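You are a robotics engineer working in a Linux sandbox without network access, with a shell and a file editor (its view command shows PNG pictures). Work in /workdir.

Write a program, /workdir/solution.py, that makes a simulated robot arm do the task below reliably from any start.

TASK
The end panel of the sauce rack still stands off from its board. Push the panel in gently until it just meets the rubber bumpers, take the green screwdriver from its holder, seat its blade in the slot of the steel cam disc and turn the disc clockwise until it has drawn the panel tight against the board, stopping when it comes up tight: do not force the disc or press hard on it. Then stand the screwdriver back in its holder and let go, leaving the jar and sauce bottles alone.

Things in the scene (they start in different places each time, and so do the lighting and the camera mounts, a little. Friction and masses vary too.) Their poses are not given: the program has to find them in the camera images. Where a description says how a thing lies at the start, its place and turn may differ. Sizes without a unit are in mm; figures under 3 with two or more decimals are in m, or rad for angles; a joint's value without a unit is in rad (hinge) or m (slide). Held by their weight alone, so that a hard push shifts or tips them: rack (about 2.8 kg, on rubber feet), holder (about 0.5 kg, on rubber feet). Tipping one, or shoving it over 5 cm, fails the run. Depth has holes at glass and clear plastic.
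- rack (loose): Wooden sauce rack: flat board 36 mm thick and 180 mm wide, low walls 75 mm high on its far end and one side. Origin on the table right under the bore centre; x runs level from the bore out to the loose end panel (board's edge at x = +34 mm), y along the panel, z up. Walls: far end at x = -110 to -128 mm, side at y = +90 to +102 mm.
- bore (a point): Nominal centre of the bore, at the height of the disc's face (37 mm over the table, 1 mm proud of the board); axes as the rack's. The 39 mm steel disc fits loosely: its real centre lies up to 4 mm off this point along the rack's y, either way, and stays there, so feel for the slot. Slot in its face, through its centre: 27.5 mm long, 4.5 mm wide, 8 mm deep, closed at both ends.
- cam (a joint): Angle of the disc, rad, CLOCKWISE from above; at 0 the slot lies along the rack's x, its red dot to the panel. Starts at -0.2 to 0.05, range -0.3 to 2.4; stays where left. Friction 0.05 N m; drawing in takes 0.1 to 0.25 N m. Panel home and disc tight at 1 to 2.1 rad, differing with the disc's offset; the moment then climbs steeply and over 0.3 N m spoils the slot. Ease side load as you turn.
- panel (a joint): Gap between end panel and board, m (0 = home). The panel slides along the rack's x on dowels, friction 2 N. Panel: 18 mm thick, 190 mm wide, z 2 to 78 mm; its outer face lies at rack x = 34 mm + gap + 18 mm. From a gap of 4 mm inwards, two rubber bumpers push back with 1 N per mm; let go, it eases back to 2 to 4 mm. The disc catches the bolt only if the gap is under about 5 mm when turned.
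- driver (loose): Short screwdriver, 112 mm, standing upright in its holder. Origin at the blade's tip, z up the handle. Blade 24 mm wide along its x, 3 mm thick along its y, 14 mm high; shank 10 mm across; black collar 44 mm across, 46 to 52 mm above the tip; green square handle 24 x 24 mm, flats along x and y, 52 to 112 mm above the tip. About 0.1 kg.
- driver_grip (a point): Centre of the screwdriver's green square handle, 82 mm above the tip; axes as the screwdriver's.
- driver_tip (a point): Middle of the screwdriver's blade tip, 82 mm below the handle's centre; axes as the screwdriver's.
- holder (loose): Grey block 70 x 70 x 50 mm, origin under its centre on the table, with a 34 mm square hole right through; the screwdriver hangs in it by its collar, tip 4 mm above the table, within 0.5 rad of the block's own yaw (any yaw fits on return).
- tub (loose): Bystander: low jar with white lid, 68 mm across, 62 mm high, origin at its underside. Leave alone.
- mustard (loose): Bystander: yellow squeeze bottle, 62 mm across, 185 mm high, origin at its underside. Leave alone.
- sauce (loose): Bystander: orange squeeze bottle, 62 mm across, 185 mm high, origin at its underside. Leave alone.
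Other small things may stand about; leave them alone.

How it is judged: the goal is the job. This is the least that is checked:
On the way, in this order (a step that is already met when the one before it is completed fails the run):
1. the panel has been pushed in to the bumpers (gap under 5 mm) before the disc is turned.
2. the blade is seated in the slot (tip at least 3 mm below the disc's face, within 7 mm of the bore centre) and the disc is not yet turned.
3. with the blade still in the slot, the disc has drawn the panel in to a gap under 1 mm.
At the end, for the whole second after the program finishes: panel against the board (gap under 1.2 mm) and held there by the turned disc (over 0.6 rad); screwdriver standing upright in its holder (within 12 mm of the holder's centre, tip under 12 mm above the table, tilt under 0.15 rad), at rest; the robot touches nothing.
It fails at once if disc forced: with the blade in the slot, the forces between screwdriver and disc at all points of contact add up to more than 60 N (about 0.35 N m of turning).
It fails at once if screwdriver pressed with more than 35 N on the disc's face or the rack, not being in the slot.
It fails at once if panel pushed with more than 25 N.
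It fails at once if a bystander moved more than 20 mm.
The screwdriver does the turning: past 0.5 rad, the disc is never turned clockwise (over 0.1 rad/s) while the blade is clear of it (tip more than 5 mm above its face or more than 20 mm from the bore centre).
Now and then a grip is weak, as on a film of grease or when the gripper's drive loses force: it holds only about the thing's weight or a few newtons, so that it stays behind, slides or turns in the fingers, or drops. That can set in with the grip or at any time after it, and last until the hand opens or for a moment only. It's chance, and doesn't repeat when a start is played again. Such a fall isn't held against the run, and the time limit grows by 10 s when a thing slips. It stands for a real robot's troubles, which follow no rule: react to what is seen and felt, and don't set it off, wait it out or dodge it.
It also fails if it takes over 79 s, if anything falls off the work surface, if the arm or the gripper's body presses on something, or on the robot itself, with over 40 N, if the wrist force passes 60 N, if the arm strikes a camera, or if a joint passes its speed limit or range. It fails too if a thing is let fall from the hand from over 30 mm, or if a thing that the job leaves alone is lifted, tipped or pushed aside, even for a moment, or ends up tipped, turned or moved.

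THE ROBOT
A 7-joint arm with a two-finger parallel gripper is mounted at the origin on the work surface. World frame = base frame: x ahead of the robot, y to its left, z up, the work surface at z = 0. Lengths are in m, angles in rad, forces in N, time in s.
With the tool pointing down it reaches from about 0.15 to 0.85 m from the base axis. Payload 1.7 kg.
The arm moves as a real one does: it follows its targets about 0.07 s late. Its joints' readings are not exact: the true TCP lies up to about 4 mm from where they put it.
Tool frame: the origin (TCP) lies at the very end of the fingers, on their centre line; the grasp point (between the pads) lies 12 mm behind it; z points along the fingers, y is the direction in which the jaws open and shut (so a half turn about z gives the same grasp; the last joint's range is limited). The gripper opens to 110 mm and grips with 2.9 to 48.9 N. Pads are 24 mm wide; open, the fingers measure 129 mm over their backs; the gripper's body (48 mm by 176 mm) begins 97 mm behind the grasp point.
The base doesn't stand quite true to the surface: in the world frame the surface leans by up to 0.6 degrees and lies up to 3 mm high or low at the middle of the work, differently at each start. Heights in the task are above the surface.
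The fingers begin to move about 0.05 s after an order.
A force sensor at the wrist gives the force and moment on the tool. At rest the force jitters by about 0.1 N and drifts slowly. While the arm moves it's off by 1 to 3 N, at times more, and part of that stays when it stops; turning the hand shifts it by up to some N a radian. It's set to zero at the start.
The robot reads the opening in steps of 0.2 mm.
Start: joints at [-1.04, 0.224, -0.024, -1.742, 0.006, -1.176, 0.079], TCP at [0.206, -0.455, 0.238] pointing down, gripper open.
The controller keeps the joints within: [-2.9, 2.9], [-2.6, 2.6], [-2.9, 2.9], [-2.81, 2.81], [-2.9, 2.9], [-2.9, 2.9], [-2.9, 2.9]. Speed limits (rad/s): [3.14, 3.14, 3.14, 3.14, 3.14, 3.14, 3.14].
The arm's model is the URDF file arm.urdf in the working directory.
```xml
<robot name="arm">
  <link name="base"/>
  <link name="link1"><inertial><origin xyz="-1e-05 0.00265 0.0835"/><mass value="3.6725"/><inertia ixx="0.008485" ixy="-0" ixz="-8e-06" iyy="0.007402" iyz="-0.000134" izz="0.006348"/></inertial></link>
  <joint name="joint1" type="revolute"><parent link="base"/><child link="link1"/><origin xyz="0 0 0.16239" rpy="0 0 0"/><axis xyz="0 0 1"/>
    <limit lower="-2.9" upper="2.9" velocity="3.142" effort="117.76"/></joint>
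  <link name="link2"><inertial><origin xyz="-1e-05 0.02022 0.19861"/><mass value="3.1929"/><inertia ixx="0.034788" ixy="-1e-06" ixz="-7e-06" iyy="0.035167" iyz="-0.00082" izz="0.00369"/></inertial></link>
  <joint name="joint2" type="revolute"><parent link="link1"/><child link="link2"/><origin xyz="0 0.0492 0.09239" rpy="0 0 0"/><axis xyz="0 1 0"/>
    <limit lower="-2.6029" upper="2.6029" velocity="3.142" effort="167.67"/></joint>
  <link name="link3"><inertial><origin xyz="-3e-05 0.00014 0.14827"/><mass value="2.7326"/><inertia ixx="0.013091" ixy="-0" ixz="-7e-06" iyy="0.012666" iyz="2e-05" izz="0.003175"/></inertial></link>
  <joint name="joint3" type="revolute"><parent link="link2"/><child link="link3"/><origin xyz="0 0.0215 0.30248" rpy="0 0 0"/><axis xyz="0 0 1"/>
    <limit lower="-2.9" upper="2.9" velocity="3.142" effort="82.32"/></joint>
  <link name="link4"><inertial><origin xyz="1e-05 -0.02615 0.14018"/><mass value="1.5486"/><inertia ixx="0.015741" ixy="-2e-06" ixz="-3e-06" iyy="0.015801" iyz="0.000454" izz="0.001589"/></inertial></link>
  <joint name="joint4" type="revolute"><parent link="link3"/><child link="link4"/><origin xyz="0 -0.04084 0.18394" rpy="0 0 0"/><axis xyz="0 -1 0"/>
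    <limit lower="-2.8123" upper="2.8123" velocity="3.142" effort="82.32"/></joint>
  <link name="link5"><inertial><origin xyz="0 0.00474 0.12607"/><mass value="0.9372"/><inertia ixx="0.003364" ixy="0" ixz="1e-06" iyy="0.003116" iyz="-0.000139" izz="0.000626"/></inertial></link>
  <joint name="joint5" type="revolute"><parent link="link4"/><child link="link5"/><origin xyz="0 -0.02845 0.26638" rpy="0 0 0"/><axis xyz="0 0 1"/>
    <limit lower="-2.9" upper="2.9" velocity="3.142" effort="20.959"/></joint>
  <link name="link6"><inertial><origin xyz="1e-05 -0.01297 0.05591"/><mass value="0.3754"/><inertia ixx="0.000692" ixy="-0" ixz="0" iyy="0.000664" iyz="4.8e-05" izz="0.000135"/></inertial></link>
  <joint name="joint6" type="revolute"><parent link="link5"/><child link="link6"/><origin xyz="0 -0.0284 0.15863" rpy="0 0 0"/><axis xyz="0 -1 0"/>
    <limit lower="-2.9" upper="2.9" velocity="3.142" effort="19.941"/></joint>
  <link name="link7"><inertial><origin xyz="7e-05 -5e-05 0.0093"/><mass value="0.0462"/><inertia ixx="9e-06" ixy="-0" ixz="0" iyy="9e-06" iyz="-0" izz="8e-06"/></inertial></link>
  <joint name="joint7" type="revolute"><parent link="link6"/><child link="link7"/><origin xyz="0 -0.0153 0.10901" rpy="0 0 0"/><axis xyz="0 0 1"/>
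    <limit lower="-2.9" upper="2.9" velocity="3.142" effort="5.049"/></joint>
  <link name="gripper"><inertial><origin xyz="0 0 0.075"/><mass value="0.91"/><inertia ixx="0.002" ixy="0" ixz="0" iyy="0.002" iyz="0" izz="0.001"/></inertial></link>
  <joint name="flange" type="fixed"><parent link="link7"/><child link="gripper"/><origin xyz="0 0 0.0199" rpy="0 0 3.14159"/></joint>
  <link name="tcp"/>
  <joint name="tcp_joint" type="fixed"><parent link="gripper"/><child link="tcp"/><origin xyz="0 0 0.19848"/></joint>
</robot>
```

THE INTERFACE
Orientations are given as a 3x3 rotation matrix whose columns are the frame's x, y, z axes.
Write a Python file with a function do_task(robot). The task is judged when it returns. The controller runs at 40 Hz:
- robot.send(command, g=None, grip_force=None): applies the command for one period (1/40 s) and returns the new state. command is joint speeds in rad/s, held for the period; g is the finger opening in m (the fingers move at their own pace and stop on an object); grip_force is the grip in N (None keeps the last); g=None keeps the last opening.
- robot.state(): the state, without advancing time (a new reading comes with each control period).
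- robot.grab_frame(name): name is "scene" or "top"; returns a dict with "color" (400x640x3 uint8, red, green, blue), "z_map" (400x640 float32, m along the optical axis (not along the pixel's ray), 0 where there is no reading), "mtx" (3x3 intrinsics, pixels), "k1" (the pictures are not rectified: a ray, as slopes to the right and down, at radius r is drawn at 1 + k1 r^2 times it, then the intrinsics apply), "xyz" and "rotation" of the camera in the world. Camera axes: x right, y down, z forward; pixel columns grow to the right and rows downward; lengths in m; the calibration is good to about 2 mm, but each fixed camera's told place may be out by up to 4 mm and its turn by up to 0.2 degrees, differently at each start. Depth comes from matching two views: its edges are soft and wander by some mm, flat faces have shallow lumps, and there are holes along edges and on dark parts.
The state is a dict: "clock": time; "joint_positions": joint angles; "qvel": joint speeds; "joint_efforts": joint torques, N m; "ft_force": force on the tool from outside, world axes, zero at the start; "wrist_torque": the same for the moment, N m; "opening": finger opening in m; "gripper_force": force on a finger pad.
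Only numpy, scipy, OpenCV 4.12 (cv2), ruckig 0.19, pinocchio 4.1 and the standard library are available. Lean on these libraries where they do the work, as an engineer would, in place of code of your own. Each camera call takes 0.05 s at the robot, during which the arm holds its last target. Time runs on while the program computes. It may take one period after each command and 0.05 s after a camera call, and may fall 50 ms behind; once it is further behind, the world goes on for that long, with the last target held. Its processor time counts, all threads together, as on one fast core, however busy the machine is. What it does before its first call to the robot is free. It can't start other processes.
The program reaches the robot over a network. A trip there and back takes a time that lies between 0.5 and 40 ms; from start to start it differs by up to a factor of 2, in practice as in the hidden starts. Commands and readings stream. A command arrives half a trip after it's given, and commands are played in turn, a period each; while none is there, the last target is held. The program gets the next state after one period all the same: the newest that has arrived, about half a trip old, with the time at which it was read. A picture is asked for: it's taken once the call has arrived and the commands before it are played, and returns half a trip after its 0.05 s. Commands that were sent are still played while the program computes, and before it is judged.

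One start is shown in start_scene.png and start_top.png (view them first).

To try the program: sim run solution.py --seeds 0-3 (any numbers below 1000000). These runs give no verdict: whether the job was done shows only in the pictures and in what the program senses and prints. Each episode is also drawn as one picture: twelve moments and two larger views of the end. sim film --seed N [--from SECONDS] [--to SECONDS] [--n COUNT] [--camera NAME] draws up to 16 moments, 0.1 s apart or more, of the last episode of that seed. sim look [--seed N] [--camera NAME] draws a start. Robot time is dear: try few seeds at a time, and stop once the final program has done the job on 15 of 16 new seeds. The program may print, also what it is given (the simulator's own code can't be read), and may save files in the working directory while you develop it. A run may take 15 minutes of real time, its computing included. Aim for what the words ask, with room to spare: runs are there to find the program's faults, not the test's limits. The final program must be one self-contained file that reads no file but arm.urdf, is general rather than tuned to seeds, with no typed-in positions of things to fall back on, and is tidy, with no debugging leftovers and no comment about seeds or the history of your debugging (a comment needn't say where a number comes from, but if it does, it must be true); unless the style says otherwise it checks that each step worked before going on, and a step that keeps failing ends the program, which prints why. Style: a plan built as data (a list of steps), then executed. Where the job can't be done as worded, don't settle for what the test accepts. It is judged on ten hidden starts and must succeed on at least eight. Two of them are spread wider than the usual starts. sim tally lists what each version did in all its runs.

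```bash
cd /workdir; ls -la; sim --help; cat arm.urdf | head -5; nproc
```

View /workdir/start_scene.png

View /workdir/start_top.png

```text
total 716
drwxr-xr-x  3 agent agent   4096 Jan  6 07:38 .
drwxr-xr-x 23 root  root    4096 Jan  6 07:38 ..
-rw-r--r--  1 agent agent   3458 Jan  1  1970 arm.urdf
drwxr-xr-x  2 agent agent   4096 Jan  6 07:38 pics
-rw-r--r--  1 agent agent 387433 Jan  1  1970 start_scene.png
-rw-r--r--  1 agent agent 326804 Jan  1  1970 start_top.png
usage: sim [-h] {run,look,film,tally} ...

positional arguments:
  {run,look,film,tally}

options:
  -h, --help            show this help message and exit
<robot name="arm">
  <link name="base"/>
  <link name="link1"><inertial><origin xyz="-1e-05 0.00265 0.0835"/><mass value="3.6725"/><inertia ixx="0.008485" ixy="-0" ixz="-8e-06" iyy="0.007402" iyz="-0.000134" izz="0.006348"/></inertial></link>
  <joint name="joint1" type="revolute"><parent link="base"/><child link="link1"/><origin xyz="0 0 0.16239" rpy="0 0 0"/><axis xyz="0 0 1"/>
    <limit lower="-2.9" upper="2.9" velocity="3.142" effort="117.76"/></joint>
4
```

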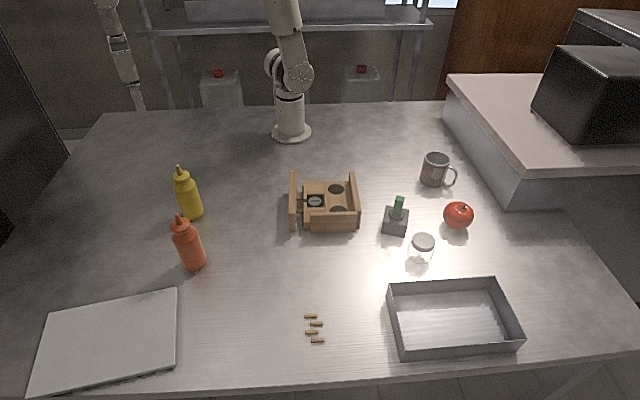

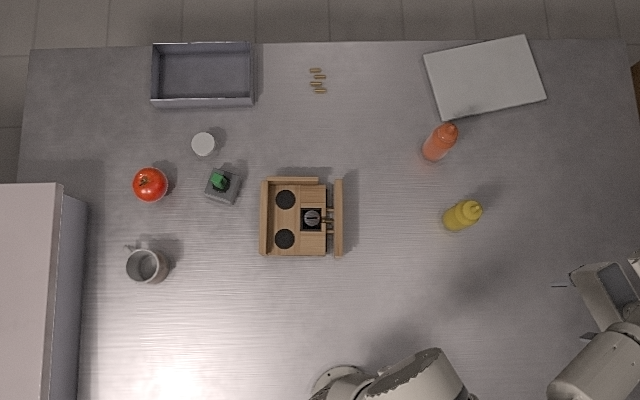

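```bash
cd /workdir; sim run --help; sim look --help; sim film --help; ls pics; mkdir -p data
cat > cap.py <<'E'
import numpy as np, pickle, time, os
def do_task(robot):
    s=robot.state()
    fr={n:[robot.grab_frame(n) for i in range(3)] for n in ("top","scene")}
    k=len(os.listdir('data'))
    name='data/f_%d.pkl'%int(abs(fr['top'][0]['xyz'][0]*1e7)%1e6)
    pickle.dump((s,fr),open(name,'wb'))
    print(name,s)
    for n in fr: print(n,{k:v for k,v in fr[n][0].items() if k not in('color','z_map')})
E
sim run cap.py --seeds 0-7; ls data pics
```

```text
usage: sim run [-h] [--seeds SEEDS] [--film] program

positional arguments:
  program

options:
  -h, --help     show this help message and exit
  --seeds SEEDS
  --film
usage: sim look [-h] [--seed SEED] [--camera CAMERA]

options:
  -h, --help       show this help message and exit
  --seed SEED
  --camera CAMERA
usage: sim film [-h] [--seed SEED] [--from START] [--to STOP] [--n N]
                [--camera CAMERA]

options:
  -h, --help       show this help message and exit
  --seed SEED
  --from START
  --to STOP
  --n N
  --camera CAMERA
seed 0: ran (1.62 s)
  peaks (forces smoothed over 0.04 s; joint_speed as a share of its limit): {'wrist_N': 0.03, 'joint_speed': 0.0}
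  printed:
    data/f_372255.pkl {'clock': 0.0, 'joint_positions': array([-1.04029935,  0.22426425, -0.02384984, -1.74298321,  0.00580444,
           -1.17577138,  0.07920373]), 'qvel': array([-3.40357920e-03, -1.29779993e-03, -2.87783746e-03, -4.75843056e-05,
            1.67756643e-03,  5.50017345e-03,  1.18098406e-04]), 'joint_efforts': array([ -0.0958265 , -18.3200287 ,  -0.73341667,  10.43099917,
            -0.47042423,   0.03256597,   0.03043022]), 'ft_force': array([0., 0., 0.]), 'wrist_torque': array([-0.00323093, -0.00208989, -0.00485984]), 'gripper_force': 0.0, 'opening': 0.11026399999999999}
    top {'mtx': array([[473.35933463,   0.        , 317.18625766],
           [  0.        , 473.35933463, 199.45881337],
           [  0.        ,   0.        ,   1.        ]]), 'k1': -0.03141996815919657, 'xyz': array([0.2372256 , 0.04553086, 1.19296485]), 'rotation': array([[-0.02240633, -0.97302908,  0.22959174],
           [-0.99971921,  0.02357821,  0.00236177],
           [-0.00771143, -0.22947436, -0.97328416]])}
    scene {'mtx': array([[345.23142814,   0.        , 320.23129268],
           [  0.        , 345.23142814, 200.9787906 ],
           [  0.        ,   0.        ,   1.        ]]), 'k1': -0.054086555730870574, 'xyz': array([1.1784319 , 0.01900553, 0.76270204]), 'rotation': array([[ 0.05440681,  0.7048988 , -0.7072182 ],
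           [ 0.99846642, -0.031148  ,  0.04576691],
           [ 0.01023261, -0.70862365, -0.70551245]])}
seed 1: ran (1.62 s)
  peaks (forces smoothed over 0.04 s; joint_speed as a share of its limit): {'wrist_N': 0.02, 'joint_speed': 0.0}
  printed:
    data/f_320439.pkl {'clock': 0.0, 'joint_positions': array([-1.04030525,  0.22361076, -0.02386027, -1.74298641,  0.0058029 ,
           -1.17576418,  0.07919905]), 'qvel': array([-0.00291733, -0.00028473,  0.00365578,  0.00317563,  0.00196595,
            0.00212832,  0.00165982]), 'joint_efforts': array([  0.10043249, -20.95805634,  -0.60326623,  10.46697839,
            -0.42360963,   0.04362701,   0.02992005]), 'ft_force': array([0., 0., 0.]), 'wrist_torque': array([ 0.00479574, -0.01097242,  0.0032463 ]), 'gripper_force': 0.0, 'opening': 0.11026399999999999}
    top {'mtx': array([[473.35933463,   0.        , 317.18625766],
           [  0.        , 473.35933463, 199.45881337],
           [  0.        ,   0.        ,   1.        ]]), 'k1': -0.03141996815919657, 'xyz': array([0.23204391, 0.0626541 , 1.21503043]), 'rotation': array([[-0.03831625, -0.97267837,  0.22897306],
           [-0.99923485,  0.03909502, -0.00113575],
           [-0.00784699, -0.22884138, -0.9734321 ]])}
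    scene {'mtx': array([[345.23142814,   0.        , 320.23129268],
           [  0.        , 345.23142814, 200.9787906 ],
           [  0.        ,   0.        ,   1.        ]]), 'k1': -0.054086555730870574, 'xyz': array([1.18619036, 0.00164782, 0.71809044]), 'rotation': array([[ 0.09751853,  0.67725241, -0.72925943],
           [ 0.99521832, -0.06228517,  0.07523996],
           [ 0.0055344 , -0.73310963, -0.68008796]])}
seed 2: ran (1.63 s)
  peaks (forces smoothed over 0.04 s; joint_speed as a share of its limit): {'wrist_N': 0.02, 'joint_speed': 0.0}
  printed:
    data/f_295248.pkl {'clock': 0.0, 'joint_positions': array([-1.04029162,  0.22361115, -0.02385046, -1.74298378,  0.00580359,
           -1.17576302,  0.07920074]), 'qvel': array([ 0.00189527,  0.00092986,  0.00193655, -0.00244146,  0.00130075,
            0.00031442,  0.00042695]), 'joint_efforts': array([-1.39178783e-01, -2.09473772e+01, -7.91796226e-01,  1.04361545e+01,
           -4.65788474e-01,  3.65818131e-02, -5.29703973e-03]), 'ft_force': array([0., 0., 0.]), 'wrist_torque': array([ 0.00120779,  0.00630112, -0.00343182]), 'gripper_force': 0.0, 'opening': 0.11026399999999999}
    top {'mtx': array([[473.35933463,   0.        , 317.18625766],
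           [  0.        , 473.35933463, 199.45881337],
           [  0.        ,   0.        ,   1.        ]]), 'k1': -0.03141996815919657, 'xyz': array([0.22952486, 0.0714669 , 1.21507772]), 'rotation': array([[-0.09375748, -0.96783207,  0.23347511],
           [-0.99558797,  0.09202775, -0.01831633],
           [-0.00375906, -0.23416231, -0.97219025]])}
    scene {'mtx': array([[345.23142814,   0.        , 320.23129268],
           [  0.        , 345.23142814, 200.9787906 ],
           [  0.        ,   0.        ,   1.        ]]), 'k1': -0.054086555730870574, 'xyz': array([1.19692708, 0.0226052 , 0.748512  ]), 'rotation': array([[ 0.04697075,  0.69932838, -0.71325561],
           [ 0.99884445, -0.04015539,  0.02640661],
           [-0.01017417, -0.71367175, -0.7004064 ]])}
seed 3: ran (1.64 s)
  peaks (forces smoothed over 0.04 s; joint_speed as a share of its limit): {'wrist_N': 0.02, 'joint_speed': 0.0}
  printed:
    data/f_328679.pkl {'clock': 0.0, 'joint_positions': array([-1.04029117,  0.22361028, -0.02384766, -1.74298296,  0.00581036,
           -1.17576304,  0.0792012 ]), 'qvel': array([ 3.13086072e-04,  1.76360418e-03, -4.61434365e-04, -2.13815803e-03,
            2.45263582e-06, -1.33418634e-03,  6.88870894e-05]), 'joint_efforts': array([ -0.17250291, -21.16093432,  -0.85603702,  10.3597675 ,
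            -0.47407191,   0.04098525,   0.03681383]), 'ft_force': array([0., 0., 0.]), 'wrist_torque': array([-0.00319177, -0.00443714, -0.00678516]), 'gripper_force': 0.0, 'opening': 0.11026399999999999}
    top {'mtx': array([[473.35933463,   0.        , 317.18625766],
           [  0.        , 473.35933463, 199.45881337],
           [  0.        ,   0.        ,   1.        ]]), 'k1': -0.03141996815919657, 'xyz': array([0.23286793, 0.0594804 , 1.21248406]), 'rotation': array([[ 0.08869251, -0.97307881,  0.21272346],
           [-0.9960466 , -0.08771325,  0.01405564],
           [ 0.00498143, -0.21312911, -0.97701135]])}
    scene {'mtx': array([[345.23142814,   0.        , 320.23129268],
           [  0.        , 345.23142814, 200.9787906 ],
           [  0.        ,   0.        ,   1.        ]]), 'k1': -0.054086555730870574, 'xyz': array([1.18936262, 0.00974235, 0.75370191]), 'rotation': array([[ 0.06069182,  0.70580549, -0.70580104],
           [ 0.99815482, -0.04423433,  0.04159671],
           [-0.00186145, -0.70702329, -0.70718781]])}
seed 4: ran (1.64 s)
  peaks (forces smoothed over 0.04 s; joint_speed as a share of its limit): {'wrist_N': 0.01, 'joint_speed': 0.0}
  printed:
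    data/f_298022.pkl {'clock': 0.0, 'joint_positions': array([-1.04030364,  0.22361031, -0.02385815, -1.7429822 ,  0.00580237,
           -1.17576346,  0.07919576]), 'qvel': array([-0.00098988, -0.00167702, -0.00155689,  0.00086951,  0.00126276,
           -0.00103205, -0.00020155]), 'joint_efforts': array([ 8.62970101e-02, -2.10830859e+01, -6.71758415e-01,  1.04199992e+01,
           -4.61574903e-01,  7.35764467e-02, -1.32780683e-02]), 'ft_force': array([0., 0., 0.]), 'wrist_torque': array([ 0.01260286, -0.0090519 ,  0.01353403]), 'gripper_force': 0.0, 'opening': 0.11026399999999999}
    top {'mtx': array([[473.35933463,   0.        , 317.18625766],
           [  0.        , 473.35933463, 199.45881337],
           [  0.        ,   0.        ,   1.        ]]), 'k1': -0.03141996815919657, 'xyz': array([0.22980225, 0.05132821, 1.22179351]), 'rotation': array([[ 0.08211866, -0.96931476,  0.23170116],
           [-0.99660577, -0.08121653,  0.01344645],
           [ 0.00578412, -0.23201892, -0.97269407]])}
    scene {'mtx': array([[345.23142814,   0.        , 320.23129268],
           [  0.        , 345.23142814, 200.9787906 ],
           [  0.        ,   0.        ,   1.        ]]), 'k1': -0.054086555730870574, 'xyz': array([1.19899399, 0.03891212, 0.74606751]), 'rotation': array([[ 0.0651771 ,  0.67495352, -0.73497598],
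           [ 0.99783253, -0.05077467,  0.04185891],
           [-0.00906535, -0.73611119, -0.67679993]])}
seed 5: ran (1.64 s)
  peaks (forces smoothed over 0.04 s; joint_speed as a share of its limit): {'wrist_N': 0.02, 'joint_speed': 0.0}
  printed:
    data/f_311249.pkl {'clock': 0.0, 'joint_positions': array([-1.04029423,  0.22360898, -0.02385258, -1.7429889 ,  0.00580724,
           -1.17577076,  0.07919529]), 'qvel': array([-0.00172638, -0.00297178,  0.00095597, -0.0001034 ,  0.00142113,
           -0.00429573, -0.00241529]), 'joint_efforts': array([ -0.10626116, -20.90987752,  -0.73845521,  10.40613782,
            -0.48654539,   0.03312551,   0.04390319]), 'ft_force': array([0., 0., 0.]), 'wrist_torque': array([-0.00106509,  0.0028509 ,  0.00457002]), 'gripper_force': 0.0, 'opening': 0.11026399999999999}
    top {'mtx': array([[473.35933463,   0.        , 317.18625766],
           [  0.        , 473.35933463, 199.45881337],
           [  0.        ,   0.        ,   1.        ]]), 'k1': -0.03141996815919657, 'xyz': array([0.23112495, 0.06413956, 1.2035587 ]), 'rotation': array([[-0.09751863, -0.96935726,  0.22546976],
           [-0.9951651 ,  0.0976365 , -0.01065548],
           [-0.01168511, -0.22541874, -0.9741919 ]])}
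    scene {'mtx': array([[345.23142814,   0.        , 320.23129268],
           [  0.        , 345.23142814, 200.9787906 ],
           [  0.        ,   0.        ,   1.        ]]), 'k1': -0.054086555730870574, 'xyz': array([1.18381079, 0.00337007, 0.7456075 ]), 'rotation': array([[ 0.05393983,  0.69884841, -0.71323306],
           [ 0.99824955, -0.02038925,  0.05551679],
           [ 0.02425553, -0.71497915, -0.6987249 ]])}
seed 6: ran (1.62 s)
  peaks (forces smoothed over 0.04 s; joint_speed as a share of its limit): {'wrist_N': 0.02, 'joint_speed': 0.0}
  printed:
    data/f_675588.pkl {'clock': 0.0, 'joint_positions': array([-1.04030595,  0.2236081 , -0.02385907, -1.74245346,  0.00579745,
           -1.17576426,  0.07919966]), 'qvel': array([ 0.00020789, -0.00187367, -0.00115875,  0.00057533,  0.0010743 ,
            0.000593  ,  0.0003664 ]), 'joint_efforts': array([ 9.00957874e-02, -2.09231444e+01, -6.38114552e-01,  1.18157753e+01,
           -4.83462531e-01,  5.42142115e-02,  6.85726015e-03]), 'ft_force': array([0., 0., 0.]), 'wrist_torque': array([0.00554455, 0.00201772, 0.0025716 ]), 'gripper_force': 0.0, 'opening': 0.11026399999999999}
    top {'mtx': array([[473.35933463,   0.        , 317.18625766],
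           [  0.        , 473.35933463, 199.45881337],
           [  0.        ,   0.        ,   1.        ]]), 'k1': -0.03141996815919657, 'xyz': array([0.26755886, 0.04588696, 1.2092992 ]), 'rotation': array([[ 0.02320196, -0.9781975 ,  0.20637666],
           [-0.9997248 , -0.02341728,  0.0013996 ],
           [ 0.0034637 , -0.20635234, -0.97847162]])}
    scene {'mtx': array([[345.23142814,   0.        , 320.23129268],
           [  0.        , 345.23142814, 200.9787906 ],
           [  0.        ,   0.        ,   1.        ]]), 'k1': -0.054086555730870574, 'xyz': array([1.18485149, 0.01445958, 0.75061234]), 'rotation': array([[ 0.08057806,  0.6933034 , -0.71612678],
           [ 0.99674374, -0.05387436,  0.05999552],
           [ 0.00301423, -0.71862921, -0.69538692]])}
seed 7: ran (1.62 s)
  peaks (forces smoothed over 0.04 s; joint_speed as a share of its limit): {'wrist_N': 0.02, 'joint_speed': 0.0}
  printed:
    data/f_136809.pkl {'clock': 0.0, 'joint_positions': array([-1.04029431,  0.22361116, -0.02384971, -1.74298884,  0.00580739,
           -1.17576893,  0.07919932]), 'qvel': array([ 0.00016173,  0.00027099,  0.00240766, -0.00222172,  0.00127194,
            0.00229347, -0.00153696]), 'joint_efforts': array([-1.27992967e-01, -2.09839514e+01, -8.48651338e-01,  1.04703791e+01,
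           -4.89292704e-01, -1.84909278e-03,  3.28442095e-02]), 'ft_force': array([0., 0., 0.]), 'wrist_torque': array([-0.00676809,  0.00453249,  0.01227879]), 'gripper_force': 0.0, 'opening': 0.11026399999999999}
    top {'mtx': array([[473.35933463,   0.        , 317.18625766],
           [  0.        , 473.35933463, 199.45881337],
           [  0.        ,   0.        ,   1.        ]]), 'k1': -0.03141996815919657, 'xyz': array([0.21368099, 0.04390193, 1.19647306]), 'rotation': array([[ 1.00228276e-01, -9.64371317e-01,  2.44831076e-01],
           [-9.94964464e-01, -9.71233356e-02,  2.47542684e-02],
           [-9.34956886e-05, -2.46079298e-01, -9.69249695e-01]])}
    scene {'mtx': array([[345.23142814,   0.        , 320.23129268],
           [  0.        , 345.23142814, 200.9787906 ],
           [  0.        ,   0.        ,   1.        ]]), 'k1': -0.054086555730870574, 'xyz': array([ 1.16967954, -0.00146931,  0.7266896 ]), 'rotation': array([[ 0.08450328,  0.69354212, -0.71544289],
           [ 0.9963573 , -0.06707086,  0.05266527],
           [-0.01145978, -0.71728713, -0.69668346]])}
8 run
data:
f_136809.pkl
f_295248.pkl
f_298022.pkl
f_311249.pkl
f_320439.pkl
f_328679.pkl
f_372255.pkl
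f_675588.pkl

pics:
```

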